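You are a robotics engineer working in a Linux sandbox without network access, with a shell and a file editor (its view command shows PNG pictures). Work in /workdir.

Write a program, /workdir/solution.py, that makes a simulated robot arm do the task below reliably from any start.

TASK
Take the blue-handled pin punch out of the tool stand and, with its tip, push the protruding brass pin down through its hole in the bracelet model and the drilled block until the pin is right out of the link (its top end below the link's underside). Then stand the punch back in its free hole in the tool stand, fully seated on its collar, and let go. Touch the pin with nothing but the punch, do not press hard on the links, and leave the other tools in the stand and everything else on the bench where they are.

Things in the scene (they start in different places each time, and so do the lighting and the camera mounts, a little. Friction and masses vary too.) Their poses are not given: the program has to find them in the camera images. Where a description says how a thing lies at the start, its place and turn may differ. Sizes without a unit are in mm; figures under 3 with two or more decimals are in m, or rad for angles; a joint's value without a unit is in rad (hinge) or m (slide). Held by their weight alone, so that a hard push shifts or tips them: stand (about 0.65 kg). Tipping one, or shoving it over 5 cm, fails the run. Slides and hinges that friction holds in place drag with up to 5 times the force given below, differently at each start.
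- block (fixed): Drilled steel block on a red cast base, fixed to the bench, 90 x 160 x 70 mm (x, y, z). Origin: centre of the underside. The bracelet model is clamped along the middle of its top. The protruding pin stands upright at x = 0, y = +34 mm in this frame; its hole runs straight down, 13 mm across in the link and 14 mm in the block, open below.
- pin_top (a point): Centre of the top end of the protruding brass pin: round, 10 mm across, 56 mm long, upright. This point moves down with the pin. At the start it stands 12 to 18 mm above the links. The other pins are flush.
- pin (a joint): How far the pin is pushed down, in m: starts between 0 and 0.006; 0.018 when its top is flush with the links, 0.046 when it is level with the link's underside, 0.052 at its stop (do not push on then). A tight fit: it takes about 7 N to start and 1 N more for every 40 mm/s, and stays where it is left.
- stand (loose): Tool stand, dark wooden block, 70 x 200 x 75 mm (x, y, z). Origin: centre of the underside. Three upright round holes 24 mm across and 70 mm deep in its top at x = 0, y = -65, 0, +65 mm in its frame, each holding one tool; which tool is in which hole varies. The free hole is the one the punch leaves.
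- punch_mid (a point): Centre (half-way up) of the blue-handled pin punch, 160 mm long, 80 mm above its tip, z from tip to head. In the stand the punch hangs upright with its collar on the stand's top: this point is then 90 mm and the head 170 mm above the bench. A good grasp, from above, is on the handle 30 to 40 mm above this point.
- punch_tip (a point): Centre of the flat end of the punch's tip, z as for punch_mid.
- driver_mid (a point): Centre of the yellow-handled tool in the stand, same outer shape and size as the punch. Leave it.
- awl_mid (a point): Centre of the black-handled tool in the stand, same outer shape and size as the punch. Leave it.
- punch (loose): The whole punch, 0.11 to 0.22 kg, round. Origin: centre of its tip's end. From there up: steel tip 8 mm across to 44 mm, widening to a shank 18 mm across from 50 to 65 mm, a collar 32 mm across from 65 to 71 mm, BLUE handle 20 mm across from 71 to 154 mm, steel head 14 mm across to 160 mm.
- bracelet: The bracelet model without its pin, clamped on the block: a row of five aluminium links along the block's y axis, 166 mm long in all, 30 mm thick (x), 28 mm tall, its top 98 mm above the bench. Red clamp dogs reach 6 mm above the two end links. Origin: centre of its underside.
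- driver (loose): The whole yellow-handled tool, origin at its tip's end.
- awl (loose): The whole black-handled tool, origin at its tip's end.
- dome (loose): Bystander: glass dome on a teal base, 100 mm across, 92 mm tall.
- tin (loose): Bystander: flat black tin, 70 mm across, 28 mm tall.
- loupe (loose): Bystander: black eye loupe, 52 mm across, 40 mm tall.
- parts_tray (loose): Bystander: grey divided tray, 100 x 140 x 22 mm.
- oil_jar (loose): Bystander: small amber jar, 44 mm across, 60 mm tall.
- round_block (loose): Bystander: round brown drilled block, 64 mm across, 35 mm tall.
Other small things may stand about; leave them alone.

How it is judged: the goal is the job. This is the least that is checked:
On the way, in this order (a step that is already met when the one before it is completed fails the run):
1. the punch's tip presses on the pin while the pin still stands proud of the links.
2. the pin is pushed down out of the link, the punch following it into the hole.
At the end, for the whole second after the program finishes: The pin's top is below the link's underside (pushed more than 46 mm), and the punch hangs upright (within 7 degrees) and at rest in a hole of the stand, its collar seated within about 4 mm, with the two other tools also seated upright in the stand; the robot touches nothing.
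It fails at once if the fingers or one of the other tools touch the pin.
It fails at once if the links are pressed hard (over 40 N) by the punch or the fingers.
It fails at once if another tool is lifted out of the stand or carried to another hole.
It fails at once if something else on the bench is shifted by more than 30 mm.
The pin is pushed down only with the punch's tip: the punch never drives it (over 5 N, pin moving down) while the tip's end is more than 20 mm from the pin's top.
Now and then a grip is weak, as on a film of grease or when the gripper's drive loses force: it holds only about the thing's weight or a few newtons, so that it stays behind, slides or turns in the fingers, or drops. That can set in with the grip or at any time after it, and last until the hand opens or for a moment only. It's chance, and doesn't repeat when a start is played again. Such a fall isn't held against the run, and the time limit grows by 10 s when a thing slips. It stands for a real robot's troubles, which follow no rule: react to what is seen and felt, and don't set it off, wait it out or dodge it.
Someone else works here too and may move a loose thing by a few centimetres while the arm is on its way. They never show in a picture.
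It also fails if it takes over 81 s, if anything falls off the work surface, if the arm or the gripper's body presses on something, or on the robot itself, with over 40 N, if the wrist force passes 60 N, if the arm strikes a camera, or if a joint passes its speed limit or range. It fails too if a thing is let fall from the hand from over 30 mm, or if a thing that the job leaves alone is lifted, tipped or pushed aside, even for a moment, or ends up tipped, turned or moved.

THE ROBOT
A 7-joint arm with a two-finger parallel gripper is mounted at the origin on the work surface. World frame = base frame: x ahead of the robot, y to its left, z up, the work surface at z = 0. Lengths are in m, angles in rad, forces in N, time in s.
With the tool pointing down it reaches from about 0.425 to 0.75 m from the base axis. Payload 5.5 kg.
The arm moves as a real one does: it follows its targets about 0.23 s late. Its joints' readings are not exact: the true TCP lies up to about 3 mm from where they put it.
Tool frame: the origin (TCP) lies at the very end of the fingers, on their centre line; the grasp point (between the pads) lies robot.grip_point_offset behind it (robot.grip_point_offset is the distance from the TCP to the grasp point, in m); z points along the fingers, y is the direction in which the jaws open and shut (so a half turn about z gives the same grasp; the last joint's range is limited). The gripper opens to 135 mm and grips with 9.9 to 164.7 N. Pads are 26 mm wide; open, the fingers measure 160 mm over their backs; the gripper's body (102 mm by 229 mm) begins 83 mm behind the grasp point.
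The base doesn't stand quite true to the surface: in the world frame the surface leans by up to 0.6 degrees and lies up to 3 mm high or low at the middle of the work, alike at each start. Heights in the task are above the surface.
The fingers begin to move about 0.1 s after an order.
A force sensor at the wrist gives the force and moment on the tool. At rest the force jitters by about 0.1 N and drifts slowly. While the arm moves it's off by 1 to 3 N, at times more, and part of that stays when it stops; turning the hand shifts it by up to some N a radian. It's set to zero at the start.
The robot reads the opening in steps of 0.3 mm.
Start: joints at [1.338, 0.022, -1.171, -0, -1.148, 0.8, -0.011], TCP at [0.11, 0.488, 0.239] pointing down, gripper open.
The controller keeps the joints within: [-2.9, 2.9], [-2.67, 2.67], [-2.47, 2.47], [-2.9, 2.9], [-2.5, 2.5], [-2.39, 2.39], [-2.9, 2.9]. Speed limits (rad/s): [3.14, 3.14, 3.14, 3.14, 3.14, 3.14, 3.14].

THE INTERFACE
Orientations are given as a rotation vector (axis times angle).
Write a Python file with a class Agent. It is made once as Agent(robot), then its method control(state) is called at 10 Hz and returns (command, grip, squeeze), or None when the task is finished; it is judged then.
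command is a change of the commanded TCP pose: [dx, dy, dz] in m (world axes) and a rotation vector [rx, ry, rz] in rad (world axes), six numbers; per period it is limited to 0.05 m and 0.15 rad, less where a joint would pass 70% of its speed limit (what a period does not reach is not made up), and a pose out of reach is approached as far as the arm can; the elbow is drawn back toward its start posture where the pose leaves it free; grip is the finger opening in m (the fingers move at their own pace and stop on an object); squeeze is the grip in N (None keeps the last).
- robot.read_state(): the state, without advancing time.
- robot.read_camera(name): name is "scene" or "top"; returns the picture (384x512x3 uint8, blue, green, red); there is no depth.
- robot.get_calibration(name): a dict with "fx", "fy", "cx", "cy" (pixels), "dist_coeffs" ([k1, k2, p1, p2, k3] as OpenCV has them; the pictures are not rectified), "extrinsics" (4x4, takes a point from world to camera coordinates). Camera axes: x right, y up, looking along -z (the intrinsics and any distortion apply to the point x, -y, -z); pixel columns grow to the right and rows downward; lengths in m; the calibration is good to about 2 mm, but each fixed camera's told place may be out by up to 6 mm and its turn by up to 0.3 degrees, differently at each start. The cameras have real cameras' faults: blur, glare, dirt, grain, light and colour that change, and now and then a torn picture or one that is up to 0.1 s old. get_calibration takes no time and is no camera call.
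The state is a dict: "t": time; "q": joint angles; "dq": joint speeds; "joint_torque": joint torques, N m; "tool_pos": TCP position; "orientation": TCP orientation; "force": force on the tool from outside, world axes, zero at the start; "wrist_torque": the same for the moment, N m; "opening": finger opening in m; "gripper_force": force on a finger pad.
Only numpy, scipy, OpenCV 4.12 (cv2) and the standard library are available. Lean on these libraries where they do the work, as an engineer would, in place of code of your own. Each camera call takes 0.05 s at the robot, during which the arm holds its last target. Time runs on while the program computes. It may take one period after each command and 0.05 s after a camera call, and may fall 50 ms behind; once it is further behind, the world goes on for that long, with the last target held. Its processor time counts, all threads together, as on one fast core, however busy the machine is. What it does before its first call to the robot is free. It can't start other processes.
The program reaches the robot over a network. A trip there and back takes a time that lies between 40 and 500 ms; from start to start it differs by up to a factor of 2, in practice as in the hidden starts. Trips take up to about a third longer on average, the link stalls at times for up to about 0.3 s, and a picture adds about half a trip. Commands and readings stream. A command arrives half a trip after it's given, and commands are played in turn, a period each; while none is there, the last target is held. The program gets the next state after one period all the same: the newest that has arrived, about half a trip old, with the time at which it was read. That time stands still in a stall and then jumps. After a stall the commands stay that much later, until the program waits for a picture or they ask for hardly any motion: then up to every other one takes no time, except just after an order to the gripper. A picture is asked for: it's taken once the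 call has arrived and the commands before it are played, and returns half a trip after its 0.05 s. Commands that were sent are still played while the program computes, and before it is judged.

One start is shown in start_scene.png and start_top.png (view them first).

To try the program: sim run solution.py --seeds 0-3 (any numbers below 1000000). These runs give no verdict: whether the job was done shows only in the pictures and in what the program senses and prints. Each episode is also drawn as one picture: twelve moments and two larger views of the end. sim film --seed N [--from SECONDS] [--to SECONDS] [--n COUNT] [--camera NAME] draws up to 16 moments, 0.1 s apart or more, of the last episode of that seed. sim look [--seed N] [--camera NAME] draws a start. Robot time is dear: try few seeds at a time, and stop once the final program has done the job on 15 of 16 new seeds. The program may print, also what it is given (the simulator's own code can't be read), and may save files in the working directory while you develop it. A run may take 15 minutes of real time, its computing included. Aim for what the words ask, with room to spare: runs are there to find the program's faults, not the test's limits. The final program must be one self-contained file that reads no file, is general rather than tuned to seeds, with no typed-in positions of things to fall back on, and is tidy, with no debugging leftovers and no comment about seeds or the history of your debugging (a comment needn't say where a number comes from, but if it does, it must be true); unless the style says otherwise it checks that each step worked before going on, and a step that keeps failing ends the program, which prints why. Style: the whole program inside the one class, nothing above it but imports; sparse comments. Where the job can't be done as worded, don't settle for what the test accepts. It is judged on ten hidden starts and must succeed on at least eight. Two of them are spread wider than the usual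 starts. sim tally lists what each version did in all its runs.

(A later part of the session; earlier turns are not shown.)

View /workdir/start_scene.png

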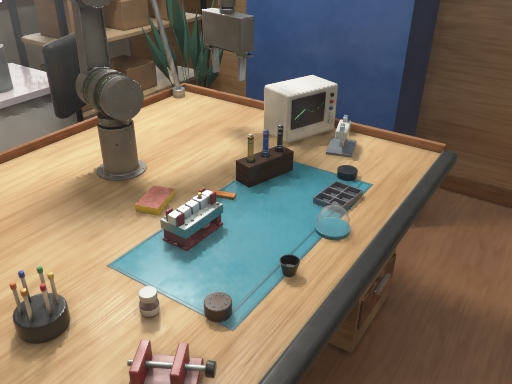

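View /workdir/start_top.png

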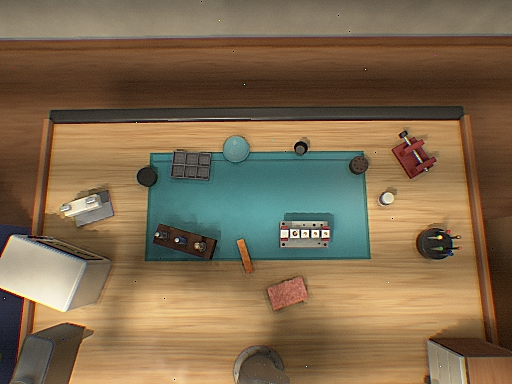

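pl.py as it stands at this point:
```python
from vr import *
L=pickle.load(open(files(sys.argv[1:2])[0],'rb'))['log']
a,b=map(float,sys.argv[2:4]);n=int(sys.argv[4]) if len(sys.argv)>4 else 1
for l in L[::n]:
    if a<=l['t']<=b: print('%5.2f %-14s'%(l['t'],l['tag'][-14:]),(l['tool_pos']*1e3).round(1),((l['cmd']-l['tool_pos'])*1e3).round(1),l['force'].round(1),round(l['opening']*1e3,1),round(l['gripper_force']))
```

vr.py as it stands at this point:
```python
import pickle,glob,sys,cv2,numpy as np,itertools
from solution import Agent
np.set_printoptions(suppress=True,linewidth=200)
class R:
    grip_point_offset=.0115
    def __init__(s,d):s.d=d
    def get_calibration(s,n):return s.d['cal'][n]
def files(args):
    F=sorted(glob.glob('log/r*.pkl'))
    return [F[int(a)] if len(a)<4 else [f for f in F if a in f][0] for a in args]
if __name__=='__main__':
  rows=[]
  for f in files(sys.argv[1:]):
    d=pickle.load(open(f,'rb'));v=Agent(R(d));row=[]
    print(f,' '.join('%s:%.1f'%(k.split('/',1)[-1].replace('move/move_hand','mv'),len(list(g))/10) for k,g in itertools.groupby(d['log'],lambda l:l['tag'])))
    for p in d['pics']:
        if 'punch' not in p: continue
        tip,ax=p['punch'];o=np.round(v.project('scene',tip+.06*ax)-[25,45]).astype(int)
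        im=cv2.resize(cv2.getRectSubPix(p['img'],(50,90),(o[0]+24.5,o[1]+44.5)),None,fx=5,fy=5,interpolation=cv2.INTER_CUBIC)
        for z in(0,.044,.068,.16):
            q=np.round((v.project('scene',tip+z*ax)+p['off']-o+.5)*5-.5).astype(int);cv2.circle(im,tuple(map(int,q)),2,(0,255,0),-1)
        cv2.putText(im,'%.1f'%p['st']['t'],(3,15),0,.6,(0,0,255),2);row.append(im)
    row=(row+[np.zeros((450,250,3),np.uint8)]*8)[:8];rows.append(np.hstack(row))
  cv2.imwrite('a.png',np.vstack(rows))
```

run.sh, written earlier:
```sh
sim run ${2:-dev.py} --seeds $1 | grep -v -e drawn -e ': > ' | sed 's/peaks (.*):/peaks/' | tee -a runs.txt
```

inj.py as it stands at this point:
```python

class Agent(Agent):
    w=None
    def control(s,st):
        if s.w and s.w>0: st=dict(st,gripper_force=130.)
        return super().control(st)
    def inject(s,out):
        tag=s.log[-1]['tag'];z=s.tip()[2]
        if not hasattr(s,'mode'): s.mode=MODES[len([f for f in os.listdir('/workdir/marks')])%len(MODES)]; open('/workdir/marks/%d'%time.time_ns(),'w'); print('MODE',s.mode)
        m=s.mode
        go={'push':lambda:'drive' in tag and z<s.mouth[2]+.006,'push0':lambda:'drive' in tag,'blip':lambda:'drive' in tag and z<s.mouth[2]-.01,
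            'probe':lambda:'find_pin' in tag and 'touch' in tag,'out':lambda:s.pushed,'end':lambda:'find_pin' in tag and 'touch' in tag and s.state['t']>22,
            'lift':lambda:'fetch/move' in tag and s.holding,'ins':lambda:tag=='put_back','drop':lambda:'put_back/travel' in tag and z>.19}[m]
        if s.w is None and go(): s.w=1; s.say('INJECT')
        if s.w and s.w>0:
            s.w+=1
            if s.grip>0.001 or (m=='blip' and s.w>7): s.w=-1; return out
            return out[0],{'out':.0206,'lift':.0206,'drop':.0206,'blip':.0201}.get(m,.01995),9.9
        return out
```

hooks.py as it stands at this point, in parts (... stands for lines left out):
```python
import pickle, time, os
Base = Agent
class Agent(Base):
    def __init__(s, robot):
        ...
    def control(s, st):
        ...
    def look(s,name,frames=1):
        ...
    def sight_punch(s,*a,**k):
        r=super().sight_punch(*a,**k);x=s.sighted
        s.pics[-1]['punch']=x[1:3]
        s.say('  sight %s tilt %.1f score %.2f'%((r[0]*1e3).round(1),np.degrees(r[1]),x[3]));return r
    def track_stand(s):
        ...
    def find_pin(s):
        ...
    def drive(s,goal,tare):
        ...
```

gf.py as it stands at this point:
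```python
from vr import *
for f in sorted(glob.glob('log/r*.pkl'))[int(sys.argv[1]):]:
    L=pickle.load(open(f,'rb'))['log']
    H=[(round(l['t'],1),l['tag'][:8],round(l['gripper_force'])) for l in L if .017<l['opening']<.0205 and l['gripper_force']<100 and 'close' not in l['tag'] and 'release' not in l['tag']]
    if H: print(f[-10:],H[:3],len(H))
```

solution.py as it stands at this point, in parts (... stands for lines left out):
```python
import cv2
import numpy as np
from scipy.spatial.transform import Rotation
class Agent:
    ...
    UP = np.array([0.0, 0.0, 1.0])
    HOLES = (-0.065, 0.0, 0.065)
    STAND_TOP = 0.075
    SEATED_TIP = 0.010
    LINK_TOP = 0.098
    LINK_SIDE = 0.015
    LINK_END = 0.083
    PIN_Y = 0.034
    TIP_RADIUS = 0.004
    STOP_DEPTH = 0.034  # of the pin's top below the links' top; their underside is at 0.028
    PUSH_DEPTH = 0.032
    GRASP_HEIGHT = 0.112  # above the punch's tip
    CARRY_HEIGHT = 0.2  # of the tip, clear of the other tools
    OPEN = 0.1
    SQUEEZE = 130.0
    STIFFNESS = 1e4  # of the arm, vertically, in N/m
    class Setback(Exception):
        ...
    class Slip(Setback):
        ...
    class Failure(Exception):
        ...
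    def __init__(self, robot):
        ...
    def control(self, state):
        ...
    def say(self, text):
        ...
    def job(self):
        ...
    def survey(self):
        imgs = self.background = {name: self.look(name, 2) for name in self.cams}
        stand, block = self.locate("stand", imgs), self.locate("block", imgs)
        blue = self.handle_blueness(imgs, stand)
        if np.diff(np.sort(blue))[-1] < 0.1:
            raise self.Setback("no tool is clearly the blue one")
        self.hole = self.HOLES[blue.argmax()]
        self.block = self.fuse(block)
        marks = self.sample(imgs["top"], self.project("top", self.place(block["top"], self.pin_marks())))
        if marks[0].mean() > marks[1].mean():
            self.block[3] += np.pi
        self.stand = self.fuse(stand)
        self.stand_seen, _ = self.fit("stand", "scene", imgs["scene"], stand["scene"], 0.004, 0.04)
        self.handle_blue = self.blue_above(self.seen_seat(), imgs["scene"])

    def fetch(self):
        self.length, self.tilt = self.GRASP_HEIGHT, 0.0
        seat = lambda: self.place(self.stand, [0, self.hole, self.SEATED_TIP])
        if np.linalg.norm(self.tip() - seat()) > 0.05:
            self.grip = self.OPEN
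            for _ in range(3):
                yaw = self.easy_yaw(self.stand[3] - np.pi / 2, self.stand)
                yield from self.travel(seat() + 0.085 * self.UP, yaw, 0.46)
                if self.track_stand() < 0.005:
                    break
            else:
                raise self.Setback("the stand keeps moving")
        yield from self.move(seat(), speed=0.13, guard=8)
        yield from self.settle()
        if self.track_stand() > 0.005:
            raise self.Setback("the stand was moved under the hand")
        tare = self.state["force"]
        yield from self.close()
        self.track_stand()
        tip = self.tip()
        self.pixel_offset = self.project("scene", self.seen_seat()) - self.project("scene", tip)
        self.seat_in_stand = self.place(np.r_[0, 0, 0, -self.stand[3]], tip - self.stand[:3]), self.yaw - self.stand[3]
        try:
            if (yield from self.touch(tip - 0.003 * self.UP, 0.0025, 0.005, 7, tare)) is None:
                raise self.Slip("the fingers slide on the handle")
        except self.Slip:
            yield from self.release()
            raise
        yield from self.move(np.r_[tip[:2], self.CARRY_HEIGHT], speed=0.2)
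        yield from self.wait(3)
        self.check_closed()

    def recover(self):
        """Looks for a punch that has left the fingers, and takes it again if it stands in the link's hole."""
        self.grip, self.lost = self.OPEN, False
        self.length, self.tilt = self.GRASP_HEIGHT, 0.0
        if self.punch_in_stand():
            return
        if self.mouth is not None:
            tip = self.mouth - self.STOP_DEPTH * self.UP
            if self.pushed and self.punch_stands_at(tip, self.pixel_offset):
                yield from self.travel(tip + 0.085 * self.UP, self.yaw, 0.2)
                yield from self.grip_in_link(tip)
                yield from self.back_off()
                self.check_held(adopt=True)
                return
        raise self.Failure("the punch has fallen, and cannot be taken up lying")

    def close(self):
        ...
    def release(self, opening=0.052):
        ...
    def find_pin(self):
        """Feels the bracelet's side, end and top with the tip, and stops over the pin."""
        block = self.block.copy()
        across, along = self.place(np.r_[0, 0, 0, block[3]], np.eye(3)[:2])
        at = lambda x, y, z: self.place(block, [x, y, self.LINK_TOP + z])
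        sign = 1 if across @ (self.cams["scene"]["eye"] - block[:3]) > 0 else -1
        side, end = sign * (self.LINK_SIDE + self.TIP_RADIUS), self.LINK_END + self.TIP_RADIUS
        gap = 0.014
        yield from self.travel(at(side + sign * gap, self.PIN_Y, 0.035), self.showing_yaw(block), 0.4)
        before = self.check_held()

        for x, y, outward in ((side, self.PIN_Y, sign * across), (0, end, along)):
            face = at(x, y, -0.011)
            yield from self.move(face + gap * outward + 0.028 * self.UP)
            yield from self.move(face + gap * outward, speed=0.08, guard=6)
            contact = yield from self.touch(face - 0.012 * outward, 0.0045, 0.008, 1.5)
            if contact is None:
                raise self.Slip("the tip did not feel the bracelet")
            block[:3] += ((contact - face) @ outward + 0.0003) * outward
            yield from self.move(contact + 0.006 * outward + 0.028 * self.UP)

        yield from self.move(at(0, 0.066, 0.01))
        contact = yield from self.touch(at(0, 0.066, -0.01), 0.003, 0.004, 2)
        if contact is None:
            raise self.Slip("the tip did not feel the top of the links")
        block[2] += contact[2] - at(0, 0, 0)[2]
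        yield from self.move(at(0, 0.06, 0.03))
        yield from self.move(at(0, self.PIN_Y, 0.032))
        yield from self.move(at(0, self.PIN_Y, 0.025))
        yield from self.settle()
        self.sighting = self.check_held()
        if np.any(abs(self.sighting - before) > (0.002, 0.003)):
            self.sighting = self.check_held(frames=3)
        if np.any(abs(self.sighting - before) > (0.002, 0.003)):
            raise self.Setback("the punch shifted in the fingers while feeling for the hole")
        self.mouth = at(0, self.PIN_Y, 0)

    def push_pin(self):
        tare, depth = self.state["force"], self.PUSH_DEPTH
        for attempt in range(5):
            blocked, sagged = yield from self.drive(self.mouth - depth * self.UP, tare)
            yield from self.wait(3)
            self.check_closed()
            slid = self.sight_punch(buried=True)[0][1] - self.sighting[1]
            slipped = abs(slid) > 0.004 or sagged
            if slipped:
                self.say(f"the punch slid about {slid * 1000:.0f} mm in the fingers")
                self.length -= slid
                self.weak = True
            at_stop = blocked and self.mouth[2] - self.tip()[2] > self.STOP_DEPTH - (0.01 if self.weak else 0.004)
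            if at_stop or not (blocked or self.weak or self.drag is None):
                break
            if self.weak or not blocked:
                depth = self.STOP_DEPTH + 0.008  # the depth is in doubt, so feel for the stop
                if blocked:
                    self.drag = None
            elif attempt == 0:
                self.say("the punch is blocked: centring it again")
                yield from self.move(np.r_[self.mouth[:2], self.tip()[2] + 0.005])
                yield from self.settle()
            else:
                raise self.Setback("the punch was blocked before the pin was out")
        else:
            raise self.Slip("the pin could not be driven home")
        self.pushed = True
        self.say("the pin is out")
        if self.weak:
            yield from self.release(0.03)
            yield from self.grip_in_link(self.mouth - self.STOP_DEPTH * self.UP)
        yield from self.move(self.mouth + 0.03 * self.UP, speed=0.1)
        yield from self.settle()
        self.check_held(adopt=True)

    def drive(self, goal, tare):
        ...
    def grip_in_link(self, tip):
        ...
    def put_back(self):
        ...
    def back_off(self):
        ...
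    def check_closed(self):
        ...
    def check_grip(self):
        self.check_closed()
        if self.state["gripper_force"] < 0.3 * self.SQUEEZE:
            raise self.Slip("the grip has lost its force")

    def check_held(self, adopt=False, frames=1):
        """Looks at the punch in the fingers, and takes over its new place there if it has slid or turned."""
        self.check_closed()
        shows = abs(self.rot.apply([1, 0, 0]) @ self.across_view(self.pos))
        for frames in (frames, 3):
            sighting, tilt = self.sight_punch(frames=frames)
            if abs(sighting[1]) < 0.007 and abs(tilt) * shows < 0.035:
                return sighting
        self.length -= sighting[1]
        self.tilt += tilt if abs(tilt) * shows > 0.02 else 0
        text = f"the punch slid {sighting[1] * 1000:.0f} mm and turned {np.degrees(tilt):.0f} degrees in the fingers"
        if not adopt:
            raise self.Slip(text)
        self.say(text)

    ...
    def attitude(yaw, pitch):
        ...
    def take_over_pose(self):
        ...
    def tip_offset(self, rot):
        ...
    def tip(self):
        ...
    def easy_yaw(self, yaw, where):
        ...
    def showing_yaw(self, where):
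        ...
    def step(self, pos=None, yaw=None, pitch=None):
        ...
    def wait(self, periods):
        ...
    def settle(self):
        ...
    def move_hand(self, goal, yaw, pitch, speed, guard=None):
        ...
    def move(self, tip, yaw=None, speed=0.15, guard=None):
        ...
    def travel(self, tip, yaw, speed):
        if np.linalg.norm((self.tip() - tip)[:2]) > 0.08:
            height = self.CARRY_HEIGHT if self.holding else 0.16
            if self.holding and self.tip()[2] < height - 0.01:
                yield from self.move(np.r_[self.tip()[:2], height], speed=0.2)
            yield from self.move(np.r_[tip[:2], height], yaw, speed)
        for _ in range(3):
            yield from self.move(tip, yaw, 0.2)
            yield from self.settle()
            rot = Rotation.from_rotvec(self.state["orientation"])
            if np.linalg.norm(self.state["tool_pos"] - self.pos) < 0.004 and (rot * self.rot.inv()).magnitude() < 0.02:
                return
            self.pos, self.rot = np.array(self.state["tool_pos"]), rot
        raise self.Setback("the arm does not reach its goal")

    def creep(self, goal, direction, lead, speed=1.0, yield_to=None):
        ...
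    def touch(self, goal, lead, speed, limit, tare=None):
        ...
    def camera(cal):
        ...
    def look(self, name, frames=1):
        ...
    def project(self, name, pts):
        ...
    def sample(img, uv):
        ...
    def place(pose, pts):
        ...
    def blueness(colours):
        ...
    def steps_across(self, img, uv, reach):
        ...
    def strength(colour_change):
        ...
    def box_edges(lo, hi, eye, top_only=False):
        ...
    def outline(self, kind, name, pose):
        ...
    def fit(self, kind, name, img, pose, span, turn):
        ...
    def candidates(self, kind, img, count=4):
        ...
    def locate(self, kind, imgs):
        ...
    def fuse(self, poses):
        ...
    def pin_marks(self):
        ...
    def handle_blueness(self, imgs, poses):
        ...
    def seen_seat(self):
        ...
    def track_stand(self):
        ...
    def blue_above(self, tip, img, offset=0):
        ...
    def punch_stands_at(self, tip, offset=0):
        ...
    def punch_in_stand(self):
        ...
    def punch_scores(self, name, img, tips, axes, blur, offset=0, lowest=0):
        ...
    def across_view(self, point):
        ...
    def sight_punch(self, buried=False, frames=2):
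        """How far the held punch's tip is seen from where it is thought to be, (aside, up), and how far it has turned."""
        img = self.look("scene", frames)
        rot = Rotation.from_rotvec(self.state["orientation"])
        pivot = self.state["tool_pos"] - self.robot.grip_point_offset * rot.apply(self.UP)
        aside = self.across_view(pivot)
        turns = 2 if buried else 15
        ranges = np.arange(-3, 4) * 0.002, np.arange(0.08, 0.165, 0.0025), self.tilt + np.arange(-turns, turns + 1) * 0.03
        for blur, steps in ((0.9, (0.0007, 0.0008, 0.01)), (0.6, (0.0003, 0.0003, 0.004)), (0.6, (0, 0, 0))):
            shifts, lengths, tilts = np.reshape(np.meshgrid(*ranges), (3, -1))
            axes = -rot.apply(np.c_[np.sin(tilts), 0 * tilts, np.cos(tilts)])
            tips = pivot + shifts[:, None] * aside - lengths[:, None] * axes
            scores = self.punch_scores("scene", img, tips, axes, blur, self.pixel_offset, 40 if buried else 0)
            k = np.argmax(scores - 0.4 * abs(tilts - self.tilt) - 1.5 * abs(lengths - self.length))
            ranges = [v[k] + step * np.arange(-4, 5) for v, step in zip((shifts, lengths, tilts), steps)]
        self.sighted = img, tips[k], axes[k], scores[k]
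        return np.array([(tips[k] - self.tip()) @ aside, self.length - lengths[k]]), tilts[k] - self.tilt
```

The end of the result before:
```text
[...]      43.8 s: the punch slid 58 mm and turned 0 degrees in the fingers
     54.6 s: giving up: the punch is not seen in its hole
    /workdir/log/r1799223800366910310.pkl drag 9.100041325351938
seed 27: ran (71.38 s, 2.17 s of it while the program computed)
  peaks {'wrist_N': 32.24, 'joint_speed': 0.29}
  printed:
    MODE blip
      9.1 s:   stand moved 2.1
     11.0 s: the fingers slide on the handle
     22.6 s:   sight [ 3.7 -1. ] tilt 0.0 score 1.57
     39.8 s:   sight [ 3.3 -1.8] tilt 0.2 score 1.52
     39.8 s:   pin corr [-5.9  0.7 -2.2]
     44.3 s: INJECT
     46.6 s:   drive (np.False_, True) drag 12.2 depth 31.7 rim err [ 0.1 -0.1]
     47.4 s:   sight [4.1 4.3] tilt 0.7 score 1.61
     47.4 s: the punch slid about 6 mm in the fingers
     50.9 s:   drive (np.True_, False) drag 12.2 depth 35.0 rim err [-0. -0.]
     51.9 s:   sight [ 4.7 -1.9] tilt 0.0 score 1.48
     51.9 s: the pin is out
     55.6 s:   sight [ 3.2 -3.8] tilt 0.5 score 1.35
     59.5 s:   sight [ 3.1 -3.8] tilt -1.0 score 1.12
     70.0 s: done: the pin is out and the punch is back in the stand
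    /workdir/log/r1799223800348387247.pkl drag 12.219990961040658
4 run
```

```bash
cd /workdir; python3 pl.py 348387247 8.5 11.2; python3 pl.py 386715644 15.8 24.5 2;  sim film --seed 24 --from 16 --to 27 --n 12
```

```bash
cd /workdir; cp $(ls -t pics/part*_24.png | head -1) a.png
```

View /workdir/a.png

```text
 8.53 fetch/close    [501.5 140.9 111. ] [-0.2 -0.7 -0.5] [-0.1  0.  -0. ] 39.6 0
 8.63 fetch/close    [501.2 140.9 111. ] [ 0.1 -0.7 -0.5] [-3.5  1.2  1. ] 19.6 33
 8.72 tch/close/wait [501.6 141.  110.9] [-0.3 -0.8 -0.4] [ 1.2  0.7 -1.2] 18.7 130
 8.82 fetch/touch    [501.6 141.  110.9] [-0.3 -0.7 -0.9] [-0.4  0.  -1.4] 18.7 130
 9.32 fetch/touch    [501.5 141.  110.9] [-0.2 -0.7 -1.4] [-1.6  0.3 -1.3] 19.3 42
 9.42 fetch/touch    [501.5 141.  110.9] [-0.2 -0.6 -1.9] [-1.5  0.3 -1.4] 19.3 42
 9.53 fetch/touch    [501.5 141.  110.9] [-0.2 -0.6 -2.4] [-1.7  0.3 -1.4] 19.3 42
 9.61 fetch/touch    [501.5 140.9 110.7] [-0.1 -0.5 -2.8] [-0.2  0.2  2.8] 19.3 42
 9.72 fetch/touch    [501.6 141.  110.5] [-0.2 -0.5 -2.9] [-1.2  0.4  4.5] 19.3 42
 9.82 fetch/touch    [501.5 141.  110.1] [-0.1 -0.5 -2.9] [-0.4  0.1  4.3] 19.3 42
 9.93 fetch/touch    [501.4 140.9 109.7] [-0.  -0.4 -2.8] [ 0.8 -0.1  4.6] 19.3 42
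10.00 fetch/touch    [501.3 140.9 109.4] [ 0.1 -0.4 -2.8] [1.4 0.1 4.3] 19.3 42
10.12 fetch/touch    [500.9 140.8 108.9] [ 0.7 -0.1 -2.6] [1.5 0.2 4.2] 19.3 42
10.22 fetch/touch    [500.9 140.8 108.5] [ 0.8 -0.  -2.6] [-0.3  0.   4.2] 19.3 42
10.30 fetch/touch    [500.9 140.8 108.2] [ 0.9  0.1 -2.5] [-0.7  0.1  4.4] 19.3 42
10.42 fetch/touch    [501.  140.8 107.8] [ 0.9  0.2 -2.5] [-1.6  0.1  5.1] 19.3 42
10.52 fetch/release  [501.  140.8 107.2] [ 0.9  0.2 -1.9] [-1.7  0.1  4.2] 19.3 42
10.62 fetch/release  [501.2 140.9 106.8] [ 0.7  0.1 -1.4] [-1.7 -0.1  4.1] 19.3 42
10.72 fetch/release  [501.5 141.  106.2] [ 0.4  0.  -0.9] [-1.4 -0.5  4.3] 19.3 42
10.82 fetch/release  [501.7 141.2 105.9] [ 0.2 -0.1 -0.6] [-0.   0.1  0.5] 20.0 1
10.93 fetch/release  [502.3 141.  105.6] [-0.3 -0.  -0.3] [-0.1  0.1  0. ] 36.4 0
11.02 _off/move_hand [502.2 141.1 105.6] [-0.3 -0.1  3.1] [-0.2  0.3 -0. ] 49.3 0
11.12 _off/move_hand [502.2 141.1 105.6] [-0.3 -0.1 12.9] [-0.1  0.2  0.1] 51.5 0
15.88 move/move_hand [ 550.2 -249.1  212.8] [  0.    0.1 -25.3] [ 0.2 -0.  -1.6] 18.7 130
16.10 ch/settle/wait [ 550.2 -249.1  200.6] [  0.    0.1 -13.1] [ 0.  -0.6 -1.6] 18.7 130
16.30 n/touch/settle [ 550.2 -249.1  191.2] [ 0.   0.1 -3.7] [ 0.1  0.1 -2.6] 19.6 130
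16.49 find_pin/touch [ 550.3 -249.1  188.8] [-2.6  0.8 -1.3] [ 0.  -0.2 -0.9] 20.0 130
16.70 find_pin/touch [ 550.4 -249.1  188.5] [-4.2  1.3 -1.3] [-0.2 -0.1  1.5] 20.0 130
16.91 find_pin/touch [ 549.  -248.7  188.1] [-3.9  1.  -1.1] [ 0.3 -0.4  0.7] 20.0 130
17.10 find_pin/touch [ 547.1 -248.4  188.1] [-3.5  1.3 -1.2] [0.5 0.  1.5] 20.0 130
17.29 find_pin/touch [ 546.  -248.1  188. ] [-3.9  1.4 -1.2] [ 0.8 -0.3  3.1] 20.0 130
17.51 find_pin/touch [ 544.5 -247.6  187.9] [-4.   1.3 -1.2] [ 1.2 -0.   5.2] 20.0 130
17.71 find_pin/touch [ 543.1 -247.2  187.8] [ 1.9 -0.5  0. ] [ 1.7 -0.3  6.3] 20.0 130
17.91 move/move_hand [ 541.6 -246.8  187.8] [ 4.7 -1.2  9.7] [ 1.7 -0.2  6.8] 20.0 130
18.11 move/move_hand [ 541.3 -246.7  188. ] [ 7.3 -1.9 25.2] [ 1.  -0.1  0.6] 20.0 130
18.31 move/move_hand [ 543.5 -246.9  194.1] [ 5.4  1.  21.7] [-0.1  0.2 -2.2] 20.0 130
18.51 move/move_hand [ 547.  -248.6  207.4] [ 0.6 22.2  8.3] [ 0.3 -0.1 -0.9] 20.0 130
18.70 move/move_hand [ 548.2 -248.3  214.4] [-3.4 49.2  1.2] [ 0.2 -0.6  0.2] 20.0 130
18.90 move/move_hand [ 549.9 -235.6  215.6] [-7.9 55.4 -0.1] [ 0.9 -1.1 -0.4] 20.0 130
19.11 move/move_hand [ 546.3 -209.5  216.2] [-4.7 31.9 -2.6] [-0.2  0.2 -0.5] 20.0 130
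19.29 move/move_hand [ 543.7 -189.3  216.4] [ -2.2  11.7 -14.9] [ 0.6  0.6 -0.6] 20.0 130
19.51 move/move_hand [ 542.2 -179.1  214.9] [ -0.6   1.5 -25.6] [-0.1  0.9  0.5] 20.0 130
19.71 ch/settle/wait [ 541.9 -177.5  206.5] [ -0.3  -0.1 -19. ] [0.4 0.3 0.2] 20.0 130
19.90 n/touch/settle [ 541.4 -177.1  195.2] [ 0.1 -0.6 -7.7] [-0.3 -0.   0.2] 20.0 130
20.10 n/touch/settle [ 541.2 -176.9  189.3] [ 0.4 -0.7 -1.8] [ 0.3  0.  -0.1] 20.0 130
20.29 find_pin/touch [ 541.3 -176.9  188.3] [-0.5 -4.1 -0.9] [ 0.  -0.2  0. ] 20.0 130
20.50 find_pin/touch [ 541.4 -176.9  188.1] [-0.7 -4.7 -0.8] [-0.  -0.1  0.1] 20.0 130
20.71 find_pin/touch [ 541.4 -176.9  188.1] [-0.7 -5.2 -1. ] [0.2 0.  0.3] 20.0 130
20.91 find_pin/touch [ 540.8 -178.8  188.1] [-0.3 -4.4 -1.1] [-0.1 -0.3 -0.4] 20.0 130
21.10 find_pin/touch [ 540.3 -180.5  188.1] [ 0.1 -4.3 -1.3] [0.  0.2 0. ] 20.0 130
21.12 find_pin/touch [ 540.2 -180.6  188.1] [ 0.1 -4.7 -1.5] [-0.   0.2 -0.2] 20.0 130
21.51 find_pin/touch [ 540.3 -183.   188.2] [-0.3 -3.8 -1.7] [0.3 0.  0.2] 20.0 130
21.71 find_pin/touch [ 540.4 -184.   187.8] [-0.9 -4.4 -1.4] [ 0.3 -0.1 -0.2] 20.0 130
21.90 find_pin/touch [ 539.8 -185.   186.3] [-0.6 -4.5  0.3] [ 0.   0.1 -0. ] 20.0 130
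22.11 find_pin/touch [ 539.8 -186.7  186.2] [-1.  -4.3  0.7] [ 0.1 -0.1 -0.1] 20.0 130
22.31 find_pin/touch [ 540.  -188.3  186.9] [-2.  -4.1  0.2] [0.1 0.  0.1] 20.0 130
22.51 find_pin/touch [ 540.  -189.8  187.3] [-2.7 -4.  -0.1] [-0.   0.2 -0.1] 20.0 130
22.71 find_pin/touch [ 539.7 -191.3  187.6] [-3.2 -3.8 -0.4] [ 0.4  0.3 -0. ] 20.0 130
22.90 find_pin/touch [ 539.2 -192.7  187.6] [-3.5 -3.7 -0.4] [0.2 0.  0.1] 20.0 130
23.11 find_pin/touch [ 538.6 -194.4  187.6] [-3.7 -3.5 -0.4] [0.3 0.3 0. ] 20.0 130
23.31 find_pin/touch [ 537.9 -196.3  187.6] [-3.7 -3.  -0.5] [ 0.3  0.1 -0.3] 20.0 130
23.50 find_pin/touch [ 536.8 -197.5  187.5] [-3.1 -3.3 -0.4] [-0.2  0.1 -0.3] 20.0 130
23.70 find_pin/touch [ 535.7 -198.8  187.4] [-2.4 -3.6 -0.2] [ 0.4  0.3 -0.1] 20.0 130
23.90 find_pin/touch [ 534.8 -200.2  188.1] [-1.7 -3.8 -1.1] [0.5 0.3 0.3] 20.0 130
24.10 find_pin/touch [ 533.7 -201.5  187.8] [-0.6 -4.1 -0.9] [-0.3  0.4  0.1] 20.0 130
24.31 _off/move_hand [ 533.1 -203.1  187.8] [ 0.  -3.4  2.5] [ 0.3  0.2 -0.1] 20.0 130
picture: /workdir/pics/part_2_24.png
```

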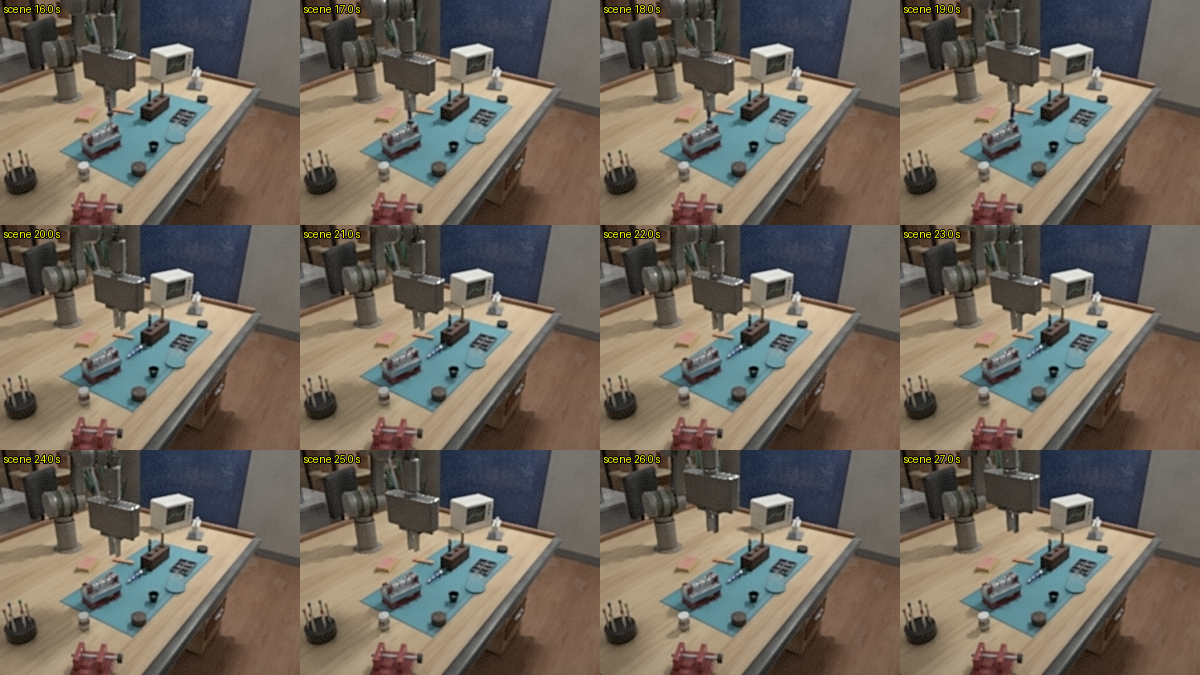

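```bash
cd /workdir; python3 - <<'E'
s=open('solution.py').read()
def rep(a,b):
    global s
    assert s.count(a)==1,(a,s.count(a));s=s.replace(a,b)
rep("< 0.3 * self.SQUEEZE","< 0.6 * self.SQUEEZE")
rep('''            sighting, tilt = self.sight_punch(frames=frames)
            if abs(sighting[1]) < 0.007 and abs(tilt) * shows < 0.035:
                return sighting
''','''            sighting, tilt, score = self.sight_punch(frames=frames)
            if abs(sighting[1]) < 0.007 and abs(tilt) * shows < 0.035:
                return sighting
        self.check_closed()
        if score < 0.45:
            self.say("the punch cannot be made out: going by feel")
            return np.zeros(2)
''')
rep("tilts[k] - self.tilt\n","tilts[k] - self.tilt, scores[k]\n")
rep('"""How far the held punch\'s tip is seen from where it is thought to be, (aside, up), and how far it has turned."""','"""The held punch against where it is thought to be: its tip\'s offset (aside, up), its turn, the fit\'s score."""')
open('solution.py','w').write(s)
s=open('inj.py').read()
rep("(m=='blip' and s.w>7)","(m=='blip' and s.w>7) or (m in('out','lift','drop') and s.w>14)")
rep("'out':.0206,","'out':.022,'probe':.0198,'end':.0198,")
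rep("'lift':.0206","'lift':.022")
open('inj.py','w').write(s)
E
cat > mk.sh <<'E'
rm -rf marks; mkdir marks; (cat solution.py hooks.py; echo "MODES=$1"; cat inj.py) > fault.py
E
sh mk.sh "['end','probe','out','lift']"; sh run.sh 28-31 fault.py
```

```text
seed 28: stopped at 81.00 s: out of time (81.0 s, 2.93 s of it while the program computed)
  peaks {'wrist_N': 18.68, 'joint_speed': 0.28}
  printed:
    MODE end
     14.3 s:   sight [-0.6  1.1] tilt 0.0 score 1.69
     22.1 s: INJECT
     23.9 s: the tip did not feel the bracelet
     25.7 s:   sight [9.4 0.3] tilt -7.2 score 1.76
     26.5 s:   sight [ 9.6 -0. ] tilt -7.3 score 1.76
     26.5 s: the punch slid -0 mm and turned -7 degrees in the fingers
     29.2 s:   sight [-0.9  0.9] tilt 0.1 score 1.56
     40.3 s: the grip has lost its force
     50.5 s:   sight [-0.3  0.8] tilt 0.0 score 1.71
     64.6 s:   sight [-0.5  0.8] tilt 0.1 score 1.39
     64.6 s:   pin corr [ 4.4 -2.2  3.6]
     70.9 s:   drive (np.False_, False) drag 11.9 depth 32.2 rim err [-0.6 -0.4]
     71.7 s:   sight [0.8 0.8] tilt -0.1 score 1.30
     71.7 s: the pin is out
     73.4 s:   sight [0.6 0.7] tilt -1.3 score 1.49
     76.8 s:   sight [-0.8 -0. ] tilt 0.3 score 1.65
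seed 29: stopped at 81.00 s: out of time (81.0 s, 2.62 s of it while the program computed)
  peaks {'wrist_N': 13.28, 'joint_speed': 0.24}
  printed:
    MODE probe
     16.0 s:   sight [2.  1.2] tilt 0.0 score 1.14
     17.1 s: INJECT
     26.4 s: the tip did not feel the bracelet
     28.3 s:   sight [12.9  0.3] tilt -7.7 score 0.62
     29.0 s:   sight [12.8  0.6] tilt -7.8 score 0.51
     29.0 s: the punch slid 1 mm and turned -8 degrees in the fingers
     32.2 s:   sight [ 2.3 -2.8] tilt -0.6 score 1.55
     48.3 s:   sight [2.  0.9] tilt 0.0 score 1.16
     62.7 s:   sight [1.7 1.5] tilt 0.0 score 1.21
     62.7 s:   pin corr [-1.7  0.1  3.6]
     69.7 s:   drive (np.False_, False) drag 11.9 depth 31.7 rim err [0.3 0.8]
     70.5 s:   sight [1.9 0.9] tilt -0.1 score 1.16
     70.5 s: the pin is out
     72.2 s:   sight [1.7 0.8] tilt -0.2 score 1.19
     75.7 s:   stand moved 2.5
     76.0 s:   sight [ 1.6 -1.3] tilt 0.0 score 1.58
seed 30: ran (59.78 s, 2.08 s of it while the program computed)
  peaks {'wrist_N': 19.01, 'joint_speed': 0.28}
  printed:
    MODE out
     16.6 s:   sight [-1.5 -1.9] tilt -0.2 score 1.55
     29.7 s:   sight [-2.  -0.8] tilt 0.0 score 1.55
     29.7 s:   pin corr [3.  1.6 3.7]
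     35.8 s:   drive (np.False_, False) drag 12.1 depth 31.2 rim err [-0.4 -0.1]
     36.5 s:   sight [-1.7 -0.8] tilt -0.1 score 1.55
     36.5 s: the pin is out
     36.5 s: INJECT
     38.1 s: the punch has left the fingers
     45.4 s:   sight [-2.4 -1.3] tilt 0.0 score 1.53
     49.0 s:   sight [-0.3  0.6] tilt -0.2 score 1.01
     58.4 s: done: the pin is out and the punch is back in the stand
    /workdir/log/r1799223896253996214.pkl drag 12.07596725819979
seed 31: ran (62.22 s, 2.36 s of it while the program computed)
  peaks {'wrist_N': 11.39, 'joint_speed': 0.25}
  printed:
    MODE lift
      9.6 s: INJECT
     11.4 s: the punch has left the fingers
     22.5 s:   sight [1.7 0.1] tilt 0.2 score 1.51
     38.7 s:   sight [2.4 0.3] tilt -1.3 score 1.42
     38.7 s:   pin corr [-2.2  0.  -2.1]
     45.6 s:   drive (np.False_, False) drag 12.0 depth 31.7 rim err [-0.2  0.1]
     46.4 s:   sight [ 2. -0.] tilt -0.2 score 1.44
     46.4 s: the pin is out
     48.0 s:   sight [ 1.9 -0.3] tilt -0.3 score 1.53
     51.2 s:   sight [ 2.3 -0. ] tilt -0.9 score 1.50
     60.9 s: done: the pin is out and the punch is back in the stand
    /workdir/log/r1799223897020444422.pkl drag 11.953069921159031
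4 run
```

```bash
cd /workdir; python3 - <<'E'
s=open('solution.py').read()
def rep(a,b):
    global s
    assert s.count(a)==1,(a,s.count(a));s=s.replace(a,b)
def sub(a,b,new):
    global s
    i=s.index(a);j=s.index(b,i);s=s[:i]+new+s[j:]
sub('''        yield from self.move(seat(), speed=0.13''','    def recover','''        for _ in range(4):
            yield from self.move(seat(), speed=0.14, guard=8)
            yield from self.settle()
            if self.track_stand() > 0.005:
                raise self.Setback("the stand was moved under the hand")
            try:
                yield from self.grip_in_stand()
                break
            except self.Slip as slip:
                self.say(slip)
                yield from self.release()
        else:
            raise self.Setback("no firm grip on the punch")
        yield from self.move(np.r_[self.tip()[:2], self.CARRY_HEIGHT], speed=0.22)
        yield from self.wait(2)
        self.check_closed()

    def grip_in_stand(self):
        """Grips, notes where the seated punch is for the arm and the camera, and tries the grip against the collar."""
        tare = self.state["force"]
        yield from self.close()
        self.track_stand()
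        tip = self.tip()
        self.pixel_offset = self.project("scene", self.seen_seat()) - self.project("scene", tip)
        self.seat_in_stand = self.place(np.r_[0, 0, 0, -self.stand[3]], tip - self.stand[:3]), self.yaw - self.stand[3]
        if (yield from self.touch(tip - 0.003 * self.UP, 0.0025, 0.005, 7, tare)) is None:
            raise self.Slip("the fingers slide on the handle")

''')
rep('''            yield from self.grip_in_link(self.mouth - self.STOP_DEPTH * self.UP)
        yield from self.move(self.mouth + 0.03 * self.UP, speed=0.1)
        yield from self.settle()
        self.check_held(adopt=True)
''','''            yield from self.grip_in_link(self.mouth - self.STOP_DEPTH * self.UP)
        else:
            yield from self.move(self.mouth + 0.01 * self.UP, speed=0.1)
''')
rep('''        yield from self.settle()
        yield from self.close()

    def put_back''','''        yield from self.settle()
        yield from self.close()
        yield from self.move(self.mouth + 0.03 * self.UP, speed=0.1)
        yield from self.settle()
        self.check_held(adopt=True)

    def put_back''')
rep('''                yield from self.grip_in_link(tip)
                yield from self.back_off()
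                self.check_held(adopt=True)
''','''                yield from self.grip_in_link(tip)
''')
rep('''        if np.linalg.norm((self.tip() - tip)[:2]) > 0.08:
            height = self.CARRY_HEIGHT if self.holding else 0.16
            if self.holding and self.tip()[2] < height - 0.01:
                yield from self.move(np.r_[self.tip()[:2], height], speed=0.2)
''','''        """Goes over everything on the bench to a point, and makes up any motion that the controller cut short."""
        start = self.pos + self.tip_offset(self.rot)
        if np.linalg.norm((start - tip)[:2]) > 0.08:
            height = self.CARRY_HEIGHT if self.holding else 0.16
            if self.holding and start[2] < height - 0.01:
                yield from self.move(np.r_[start[:2], height], speed=0.22)
''')
rep("        self.sighted = img, tips[k], axes[k], scores[k]\n","")
rep("if marks[0].mean() > marks[1].mean():","if marks[0].mean() > marks[1].mean() + 0.03:")
open('solution.py','w').write(s)
s=open('hooks.py').read()
rep("r=super().sight_punch(*a,**k);x=s.sighted\n        s.pics[-1]['punch']=x[1:3]","r=super().sight_punch(*a,**k)")
rep("x[3]","r[2]")
open('hooks.py','w').write(s)
E
cat > tm.py <<'E'
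from vr import *
f=lambda im:np.log(im.astype(np.float32)+40)
o=[]
for fn in sorted(glob.glob('log/r*.pkl')):
    d=pickle.load(open(fn,'rb'));v=Agent(R(d));I={p['name']:f(p['img']) for p in d['pics'][:2]}
    b=v.locate('block',I);s=v.locate('stand',I)
    m=v.sample(I['top'],v.project('top',v.place(b['top'],v.pin_marks())))
    o.append((m[1].mean()-m[0].mean(),np.diff(np.sort(v.handle_blueness(I,s)))[-1]))
print(len(o),np.sort(o,axis=0)[:4].round(2))
E
python3 tm.py
cat > inj2.py <<'E'

class Agent(Agent):
    def shove(s,d):
        s.stand=s.stand+d;s.stand_seen=s.stand_seen+d
    def survey(s):
        super().survey();s.shove(np.array([.02,-.03,0,.15]))
    def push_pin(s):
        yield from super().push_pin();s.shove(np.array([-.025,.025,0,-.1]))
E
cat solution.py hooks.py inj2.py > fault.py; sh run.sh 32-33 fault.py; sh mk.sh "['end','push0']"; sh run.sh 34-35 fault.py
```

```text
33 [[0.19 0.34]
 [0.21 0.41]
 [0.22 0.41]
 [0.22 0.48]]
seed 32: ran (60.01 s, 2.71 s of it while the program computed)
  peaks {'wrist_N': 25.74, 'joint_speed': 0.25}
  printed:
      6.5 s:   stand moved 36.1
     11.4 s:   stand moved 2.7
     17.4 s:   sight [-4.   1.7] tilt 0.0 score 1.68
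     33.1 s:   sight [-4.  2.] tilt 0.0 score 1.65
     33.1 s:   pin corr [ 4.5  1.  -2.9]
     41.7 s:   drive (np.False_, False) drag 12.2 depth 31.4 rim err [ 2.3 -0.8]
     42.4 s:   sight [-4.5  1.2] tilt 0.3 score 1.84
     42.4 s: the pin is out
     47.1 s:   stand moved 35.4
     48.9 s:   sight [-2.6 -0.2] tilt -1.8 score 1.12
     58.7 s: done: the pin is out and the punch is back in the stand
    /workdir/log/r1799224026596535462.pkl drag 12.208949340570506
seed 33: ran (55.03 s, 2.64 s of it while the program computed)
  peaks {'wrist_N': 10.72, 'joint_speed': 0.26}
  printed:
      5.8 s:   stand moved 29.9
     15.9 s:   sight [-0.6  1.2] tilt 0.7 score 1.19
     30.2 s:   sight [-0.1  1.1] tilt 0.3 score 1.29
     30.2 s:   pin corr [ 1.1  1.9 -1. ]
     36.4 s:   drive (np.False_, False) drag 12.2 depth 31.3 rim err [0.1 0. ]
     37.2 s:   sight [ 0.7 -1.6] tilt 0.2 score 1.23
     37.2 s: the pin is out
     41.9 s:   stand moved 30.2
     43.7 s:   sight [ 1.2 -1.4] tilt -1.3 score 1.00
     53.7 s: done: the pin is out and the punch is back in the stand
    /workdir/log/r1799224027021221106.pkl drag 12.194185503264334
2 run
seed 34: stopped at 81.00 s: out of time (81.0 s, 2.46 s of it while the program computed)
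  peaks {'wrist_N': 25.23, 'joint_speed': 0.32}
  printed:
    MODE end
     15.0 s:   sight [-0.3 -0.2] tilt 0.0 score 1.20
     22.0 s: INJECT
     24.9 s: the tip did not feel the bracelet
     26.8 s:   sight [13.2 -0.2] tilt -9.5 score 1.33
     27.6 s:   sight [13.2 -0.3] tilt -9.5 score 1.33
     27.6 s: the punch slid -0 mm and turned -10 degrees in the fingers
     30.6 s:   sight [-0.7 -0.2] tilt 0.2 score 1.31
     46.7 s:   sight [-1.  -0.2] tilt 0.0 score 1.25
     60.8 s:   sight [-1.3 -0.5] tilt 0.0 score 1.22
     60.8 s:   pin corr [2.3 1.2 2.6]
     67.6 s:   drive (np.False_, False) drag 11.8 depth 31.8 rim err [-0.5  0.5]
     68.3 s:   sight [-0.9 -0.2] tilt -0.1 score 1.19
     68.3 s: the pin is out
     72.6 s:   sight [-0.7  0.6] tilt 0.0 score 1.31
seed 35: ran (49.0 s, 1.56 s of it while the program computed)
  peaks {'wrist_N': 26.94, 'joint_speed': 0.34}
  printed:
    MODE push0
     14.5 s:   sight [ 0.  -1.6] tilt 0.0 score 1.90
     29.9 s:   sight [-0.4 -1.3] tilt -0.2 score 1.70
     29.9 s:   pin corr [ 0.1  1.3 -1.1]
     29.9 s: INJECT
     36.4 s:   drive (np.False_, False) drag 11.9 depth 31.7 rim err [-0.2 -1. ]
     37.2 s:   sight [-0.2 30.3] tilt 0.2 score 1.20
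     37.2 s: the punch slid about 32 mm in the fingers
     42.1 s:   drive (np.True_, False) drag 11.9 depth 33.7 rim err [0.6 0.9]
     43.0 s:   sight [ 0.7 -1.8] tilt -1.0 score 0.93
     43.0 s: the pin is out
     45.2 s: the fingers did not close on the handle
     47.6 s: giving up: the punch has fallen, and cannot be taken up lying
    /workdir/log/r1799224068527867263.pkl drag 11.918854413890669
2 run
```

```bash
cd /workdir; python3 pl.py 596535462 32.4 40 2; echo; python3 pl.py 527867263 41.5 46;  sim film --seed 35 --from 42 --to 47.5 --n 12;  cp $(ls -t pics/part*_35.png | head -1) a.png
```

View /workdir/a.png

```text
32.53 ind_pin/settle [ 596.7 -205.7  226.3] [ 0.1 -1.3 -5.6] [-0.   0.1 -2. ] 18.7 130
32.73 ind_pin/settle [ 596.  -205.8  223.6] [ 0.8 -1.2 -2.9] [ 0.1 -0.2 -2.1] 18.7 130
32.93 in/drive/drive [ 596.6 -206.1  221.4] [ 0.2 -1.1 -2. ] [ 0.2  0.1 -1.7] 18.7 130
33.43 in/drive/drive [ 596.9 -206.3  220.3] [-0.1 -1.2 -3.3] [ 0.1 -0.1 -1.6] 18.7 130
33.63 in/drive/drive [ 596.9 -206.5  218.5] [-0.1 -1.3 -3.9] [ 0.2  0.1 -1.6] 18.7 130
33.82 in/drive/drive [ 596.8 -206.7  216.1] [ 0.  -1.3 -3.9] [ 0.2  0.1 -1.5] 18.7 130
34.02 in/drive/drive [ 596.8 -206.9  213.4] [ 0.1 -1.2 -3.5] [-0.1  0.1 -1.8] 18.7 130
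34.23 in/drive/drive [ 597.  -207.1  212.3] [-0.1 -1.  -4.9] [ 0.3 -0.1 -2. ] 18.7 130
34.42 in/drive/drive [ 597.2 -207.3  211.7] [-0.5 -0.8 -6.6] [-1.7  1.2 10.5] 18.7 130
34.61 in/drive/drive [ 597.4 -207.4  209.7] [-0.8 -0.7 -6.7] [-1.5  1.  10.3] 18.7 130
34.82 in/drive/drive [ 597.5 -207.5  207.3] [-1.2 -0.5 -6.7] [-2.2  1.3  9.9] 18.7 130
35.02 in/drive/drive [ 597.6 -207.5  205.2] [-1.5 -0.4 -6.7] [-2.2  1.1 10.1] 18.7 130
35.23 in/drive/drive [ 597.6 -207.6  202.9] [-1.9 -0.2 -6.7] [-2.4  1.5 10.4] 18.7 130
35.42 in/drive/drive [ 597.7 -207.6  200.8] [-2.3 -0.1 -6.7] [-2.4  1.5 10.3] 18.7 130
35.63 in/drive/drive [ 597.8 -207.7  198.5] [-2.8  0.1 -4.5] [-2.   1.1 10.2] 18.7 130
35.80 in/drive/drive [ 597.8 -207.7  197.1] [-3.2  0.3 -3. ] [-2.4  1.1  9.9] 18.7 130
36.02 in/drive/drive [ 597.8 -207.7  196.6] [-3.7  0.5 -2.5] [-2.4  1.1  9.8] 18.7 130
36.23 in/drive/drive [ 597.9 -207.7  196.6] [-4.2  0.6 -3.3] [-2.2  0.9  9.4] 18.7 130
36.42 in/drive/drive [ 597.9 -207.7  196.6] [-4.6  0.8 -4. ] [-2.4  1.1 10.1] 18.7 130
36.63 in/drive/drive [ 597.8 -207.7  196. ] [-5.   0.9 -4. ] [-1.   0.4 10.1] 18.7 130
36.83 in/drive/drive [ 597.6 -207.6  195.5] [-5.4  1.1 -4. ] [-0.4  0.4 10.2] 18.7 130
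37.02 in/drive/drive [ 597.5 -207.6  195. ] [-5.7  1.2 -4. ] [ 0.3  0.2 10. ] 18.7 130
37.23 in/drive/drive [ 597.4 -207.5  194.6] [-6.   1.3 -5. ] [ 0.8  0.  10.1] 18.7 130
37.42 in/drive/drive [ 597.2 -207.5  194.1] [-6.3  1.4 -6.7] [ 1.5 -0.1 10.1] 18.7 130
37.62 in/drive/drive [ 597.1 -207.4  192.7] [-6.6  1.5 -6.7] [ 2.2 -0.1 10.4] 18.7 130
37.83 in/drive/drive [ 597.  -207.4  191. ] [-6.9  1.6 -6.7] [ 2.9 -0.4 10.4] 18.7 130
38.03 in/drive/drive [ 596.7 -207.3  189.4] [-7.   1.7 -6.7] [ 2.6 -0.7 10.4] 18.7 130
38.22 in/drive/drive [ 596.3 -207.2  187.9] [-6.9  1.6 -6.7] [ 3.2 -0.8 10.1] 18.7 130
38.42 in/drive/drive [ 595.9 -207.   186.2] [-6.7  1.6 -6.7] [ 2.6 -0.8 10.1] 18.7 130
38.62 in/drive/drive [ 595.7 -206.9  184.6] [-6.6  1.5 -6.7] [ 3.  -1.  10.4] 18.7 130
38.83 in/drive/drive [ 595.6 -206.9  183. ] [-6.5  1.5 -6.7] [ 3.2 -0.9 10.2] 18.7 130
39.02 in/drive/drive [ 595.4 -206.8  181.4] [-6.4  1.4 -6.7] [ 2.8 -0.9 10.1] 18.7 130
39.23 in/drive/drive [ 595.4 -206.8  179.8] [-6.4  1.4 -6.7] [ 2.9 -1.  10.2] 18.7 130
39.42 in/drive/drive [ 595.4 -206.8  178.2] [-6.4  1.4 -6.7] [ 3.  -1.1 10.2] 18.7 130
39.62 in/drive/drive [ 595.4 -206.8  176.6] [-6.3  1.4 -6.7] [ 2.9 -1.  10. ] 18.7 130
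39.83 in/drive/drive [ 595.3 -206.8  174.9] [-6.3  1.4 -6.7] [ 2.9 -0.8 10.3] 18.7 130

41.55 in/drive/drive [ 521.5 -263.8  133.3] [-1.6 -2.6 -3.9] [-0.3  0.5 10.6] 20.0 130
41.65 in/drive/drive [ 521.5 -263.8  133. ] [-1.6 -2.5 -3.9] [-0.4  0.7 10.6] 20.0 130
41.74 in/drive/drive [ 521.5 -263.8  132.7] [-1.6 -2.5 -3.9] [-0.3  0.7 10.4] 20.0 130
41.85 in/drive/drive [ 521.5 -263.8  132.3] [-1.6 -2.5 -4. ] [-0.4  0.7 10.6] 20.0 130
41.95 in/drive/drive [ 521.6 -263.9  132.2] [-1.7 -2.4 -4.1] [-0.9  0.8 15.4] 20.0 130
42.03 in/drive/drive [ 521.7 -263.9  132.1] [-1.8 -2.4  2. ] [-1.2  0.9 18.5] 20.0 130
42.15 push_pin/wait  [ 521.8 -264.   132. ] [-1.9 -2.3  2.1] [-2.1  0.8 22.5] 20.0 130
42.25 push_pin/wait  [ 521.9 -264.1  131.9] [-2.  -2.3  2.2] [-2.4  0.9 26.1] 20.0 130
42.34 push_pin/wait  [ 521.9 -264.1  131.9] [-2.  -2.2  2.2] [-2.6  0.9 26.8] 20.0 130
42.45 sh_pin/release [ 521.9 -264.1  131.9] [-2.  -2.2  2.2] [-2.5  0.9 26.7] 20.0 130
43.10 sh_pin/release [ 521.9 -264.1  132.1] [-2.  -2.2  2.1] [-2.6  0.9 18.2] 20.0 11
43.20 sh_pin/release [ 521.9 -264.1  132.1] [-2.  -2.2  2. ] [-2.7  0.9 18.2] 20.0 11
43.31 sh_pin/release [ 521.9 -264.1  132. ] [-2.  -2.3  2.1] [-0.8  0.   7.8] 23.2 6
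43.41 move/move_hand [ 521.9 -264.   131.9] [-1.6 -1.6  5. ] [ 0.1 -0.1  0.3] 29.3 0
43.51 move/move_hand [ 521.8 -264.3  132.1] [-0.7 -0.  10.5] [-0.4  0.1 -0.6] 29.9 0
43.60 move/move_hand [ 521.8 -265.2  133.3] [-0.1  1.5 12.1] [ 0.2  0.2 -0.2] 29.9 0
43.71 nk/settle/wait [ 521.3 -265.8  134.7] [ 0.3  2.1 10.7] [ 0.1  0.  -0.4] 29.9 0
43.80 nk/settle/wait [ 521.6 -266.1  136.8] [0.1 2.3 8.6] [-0.2  0.2 -0.6] 29.9 0
43.91 in_link/settle [ 521.9 -266.3  140.8] [-0.3  2.5  4.5] [ 0.5 -0.4 -0.2] 29.9 0
44.01 in_link/settle [ 521.5 -266.   144. ] [0.2 2.3 1.4] [ 0.  -0.   0.1] 29.9 0
44.10 in_link/settle [ 521.3 -265.9  145.6] [ 0.3  2.2 -0.3] [ 0.2 -0.2  0.1] 29.9 0
44.21 _in_link/close [ 521.1 -265.8  146.5] [ 0.5  2.1 -1.1] [-0.1 -0.   0.2] 29.9 0
44.31 _in_link/close [ 521.2 -265.5  146.8] [ 0.5  1.8 -1.4] [ 0.   0.1 -0. ] 29.9 0
44.40 _in_link/close [ 521.4 -264.9  146.9] [ 0.2  1.1 -1.5] [ 0.3  0.1 -0.1] 29.9 0
44.49 _in_link/close [ 521.6 -264.4  146.9] [ 0.   0.7 -1.6] [ 0.1  0.2 -0.4] 28.7 0
44.61 ink/close/wait [ 521.6 -264.   146.9] [ 0.   0.3 -1.5] [-1.7 -1.7  0.1] 14.8 127
44.70 /close/release [ 521.6 -264.   146.9] [-0.   0.3 -1.5] [-2.1 -1.7  0.4] 14.5 127
44.81 /close/release [ 521.7 -263.9  146.7] [-0.1  0.2 -1.3] [-2.3 -2.   5.2] 14.5 127
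44.91 /close/release [ 521.9 -264.   146.7] [-0.2  0.3 -1.3] [-2.8 -2.1  5.8] 14.5 127
45.01 /close/release [ 522.  -263.9  146.6] [-0.4  0.2 -1.2] [ 0.2 -0.2 -0. ] 18.0 0
45.08 /close/release [ 522.  -263.7  146.4] [-0.4 -0.  -1. ] [ 0.1  0.  -0.1] 29.9 0
45.21 _off/move_hand [ 522.  -263.6  146.3] [-0.4 -0.1  2.1] [-0. -0.  0.] 49.3 0
45.31 _off/move_hand [ 522.  -263.6  146.3] [-0.4 -0.1  9.9] [ 0.1 -0.  -0.2] 51.5 0
45.41 _off/move_hand [ 522.  -263.6  146.3] [-0.4 -0.1 19.5] [-0.1 -0.1 -0.1] 51.8 0
45.49 _off/move_hand [ 522.  -263.6  146.3] [-0.4 -0.1 27.3] [-0.1 -0.1 -0.3] 51.8 0
45.60 _off/move_hand [ 521.8 -263.5  147.6] [-0.2 -0.2 29. ] [ 0.6 -0.1 -0.8] 51.8 0
45.71 ff/settle/wait [ 521.5 -263.3  152.5] [ 0.1 -0.4 24.1] [ 0.4 -0.  -0.5] 51.8 0
45.81 ff/settle/wait [ 521.7 -263.4  159.8] [-0.1 -0.3 16.8] [-0.2  1.   0.1] 51.8 0
45.91 ack_off/settle [ 521.9 -263.5  167.4] [-0.2 -0.2  9.2] [ 0.3 -0.1  0. ] 51.8 0
45.99 ack_off/settle [ 521.9 -263.5  172.1] [-0.3 -0.2  4.5] [-0.  -0.3  0.5] 51.8 0
picture: /workdir/pics/part_3_35.png
```

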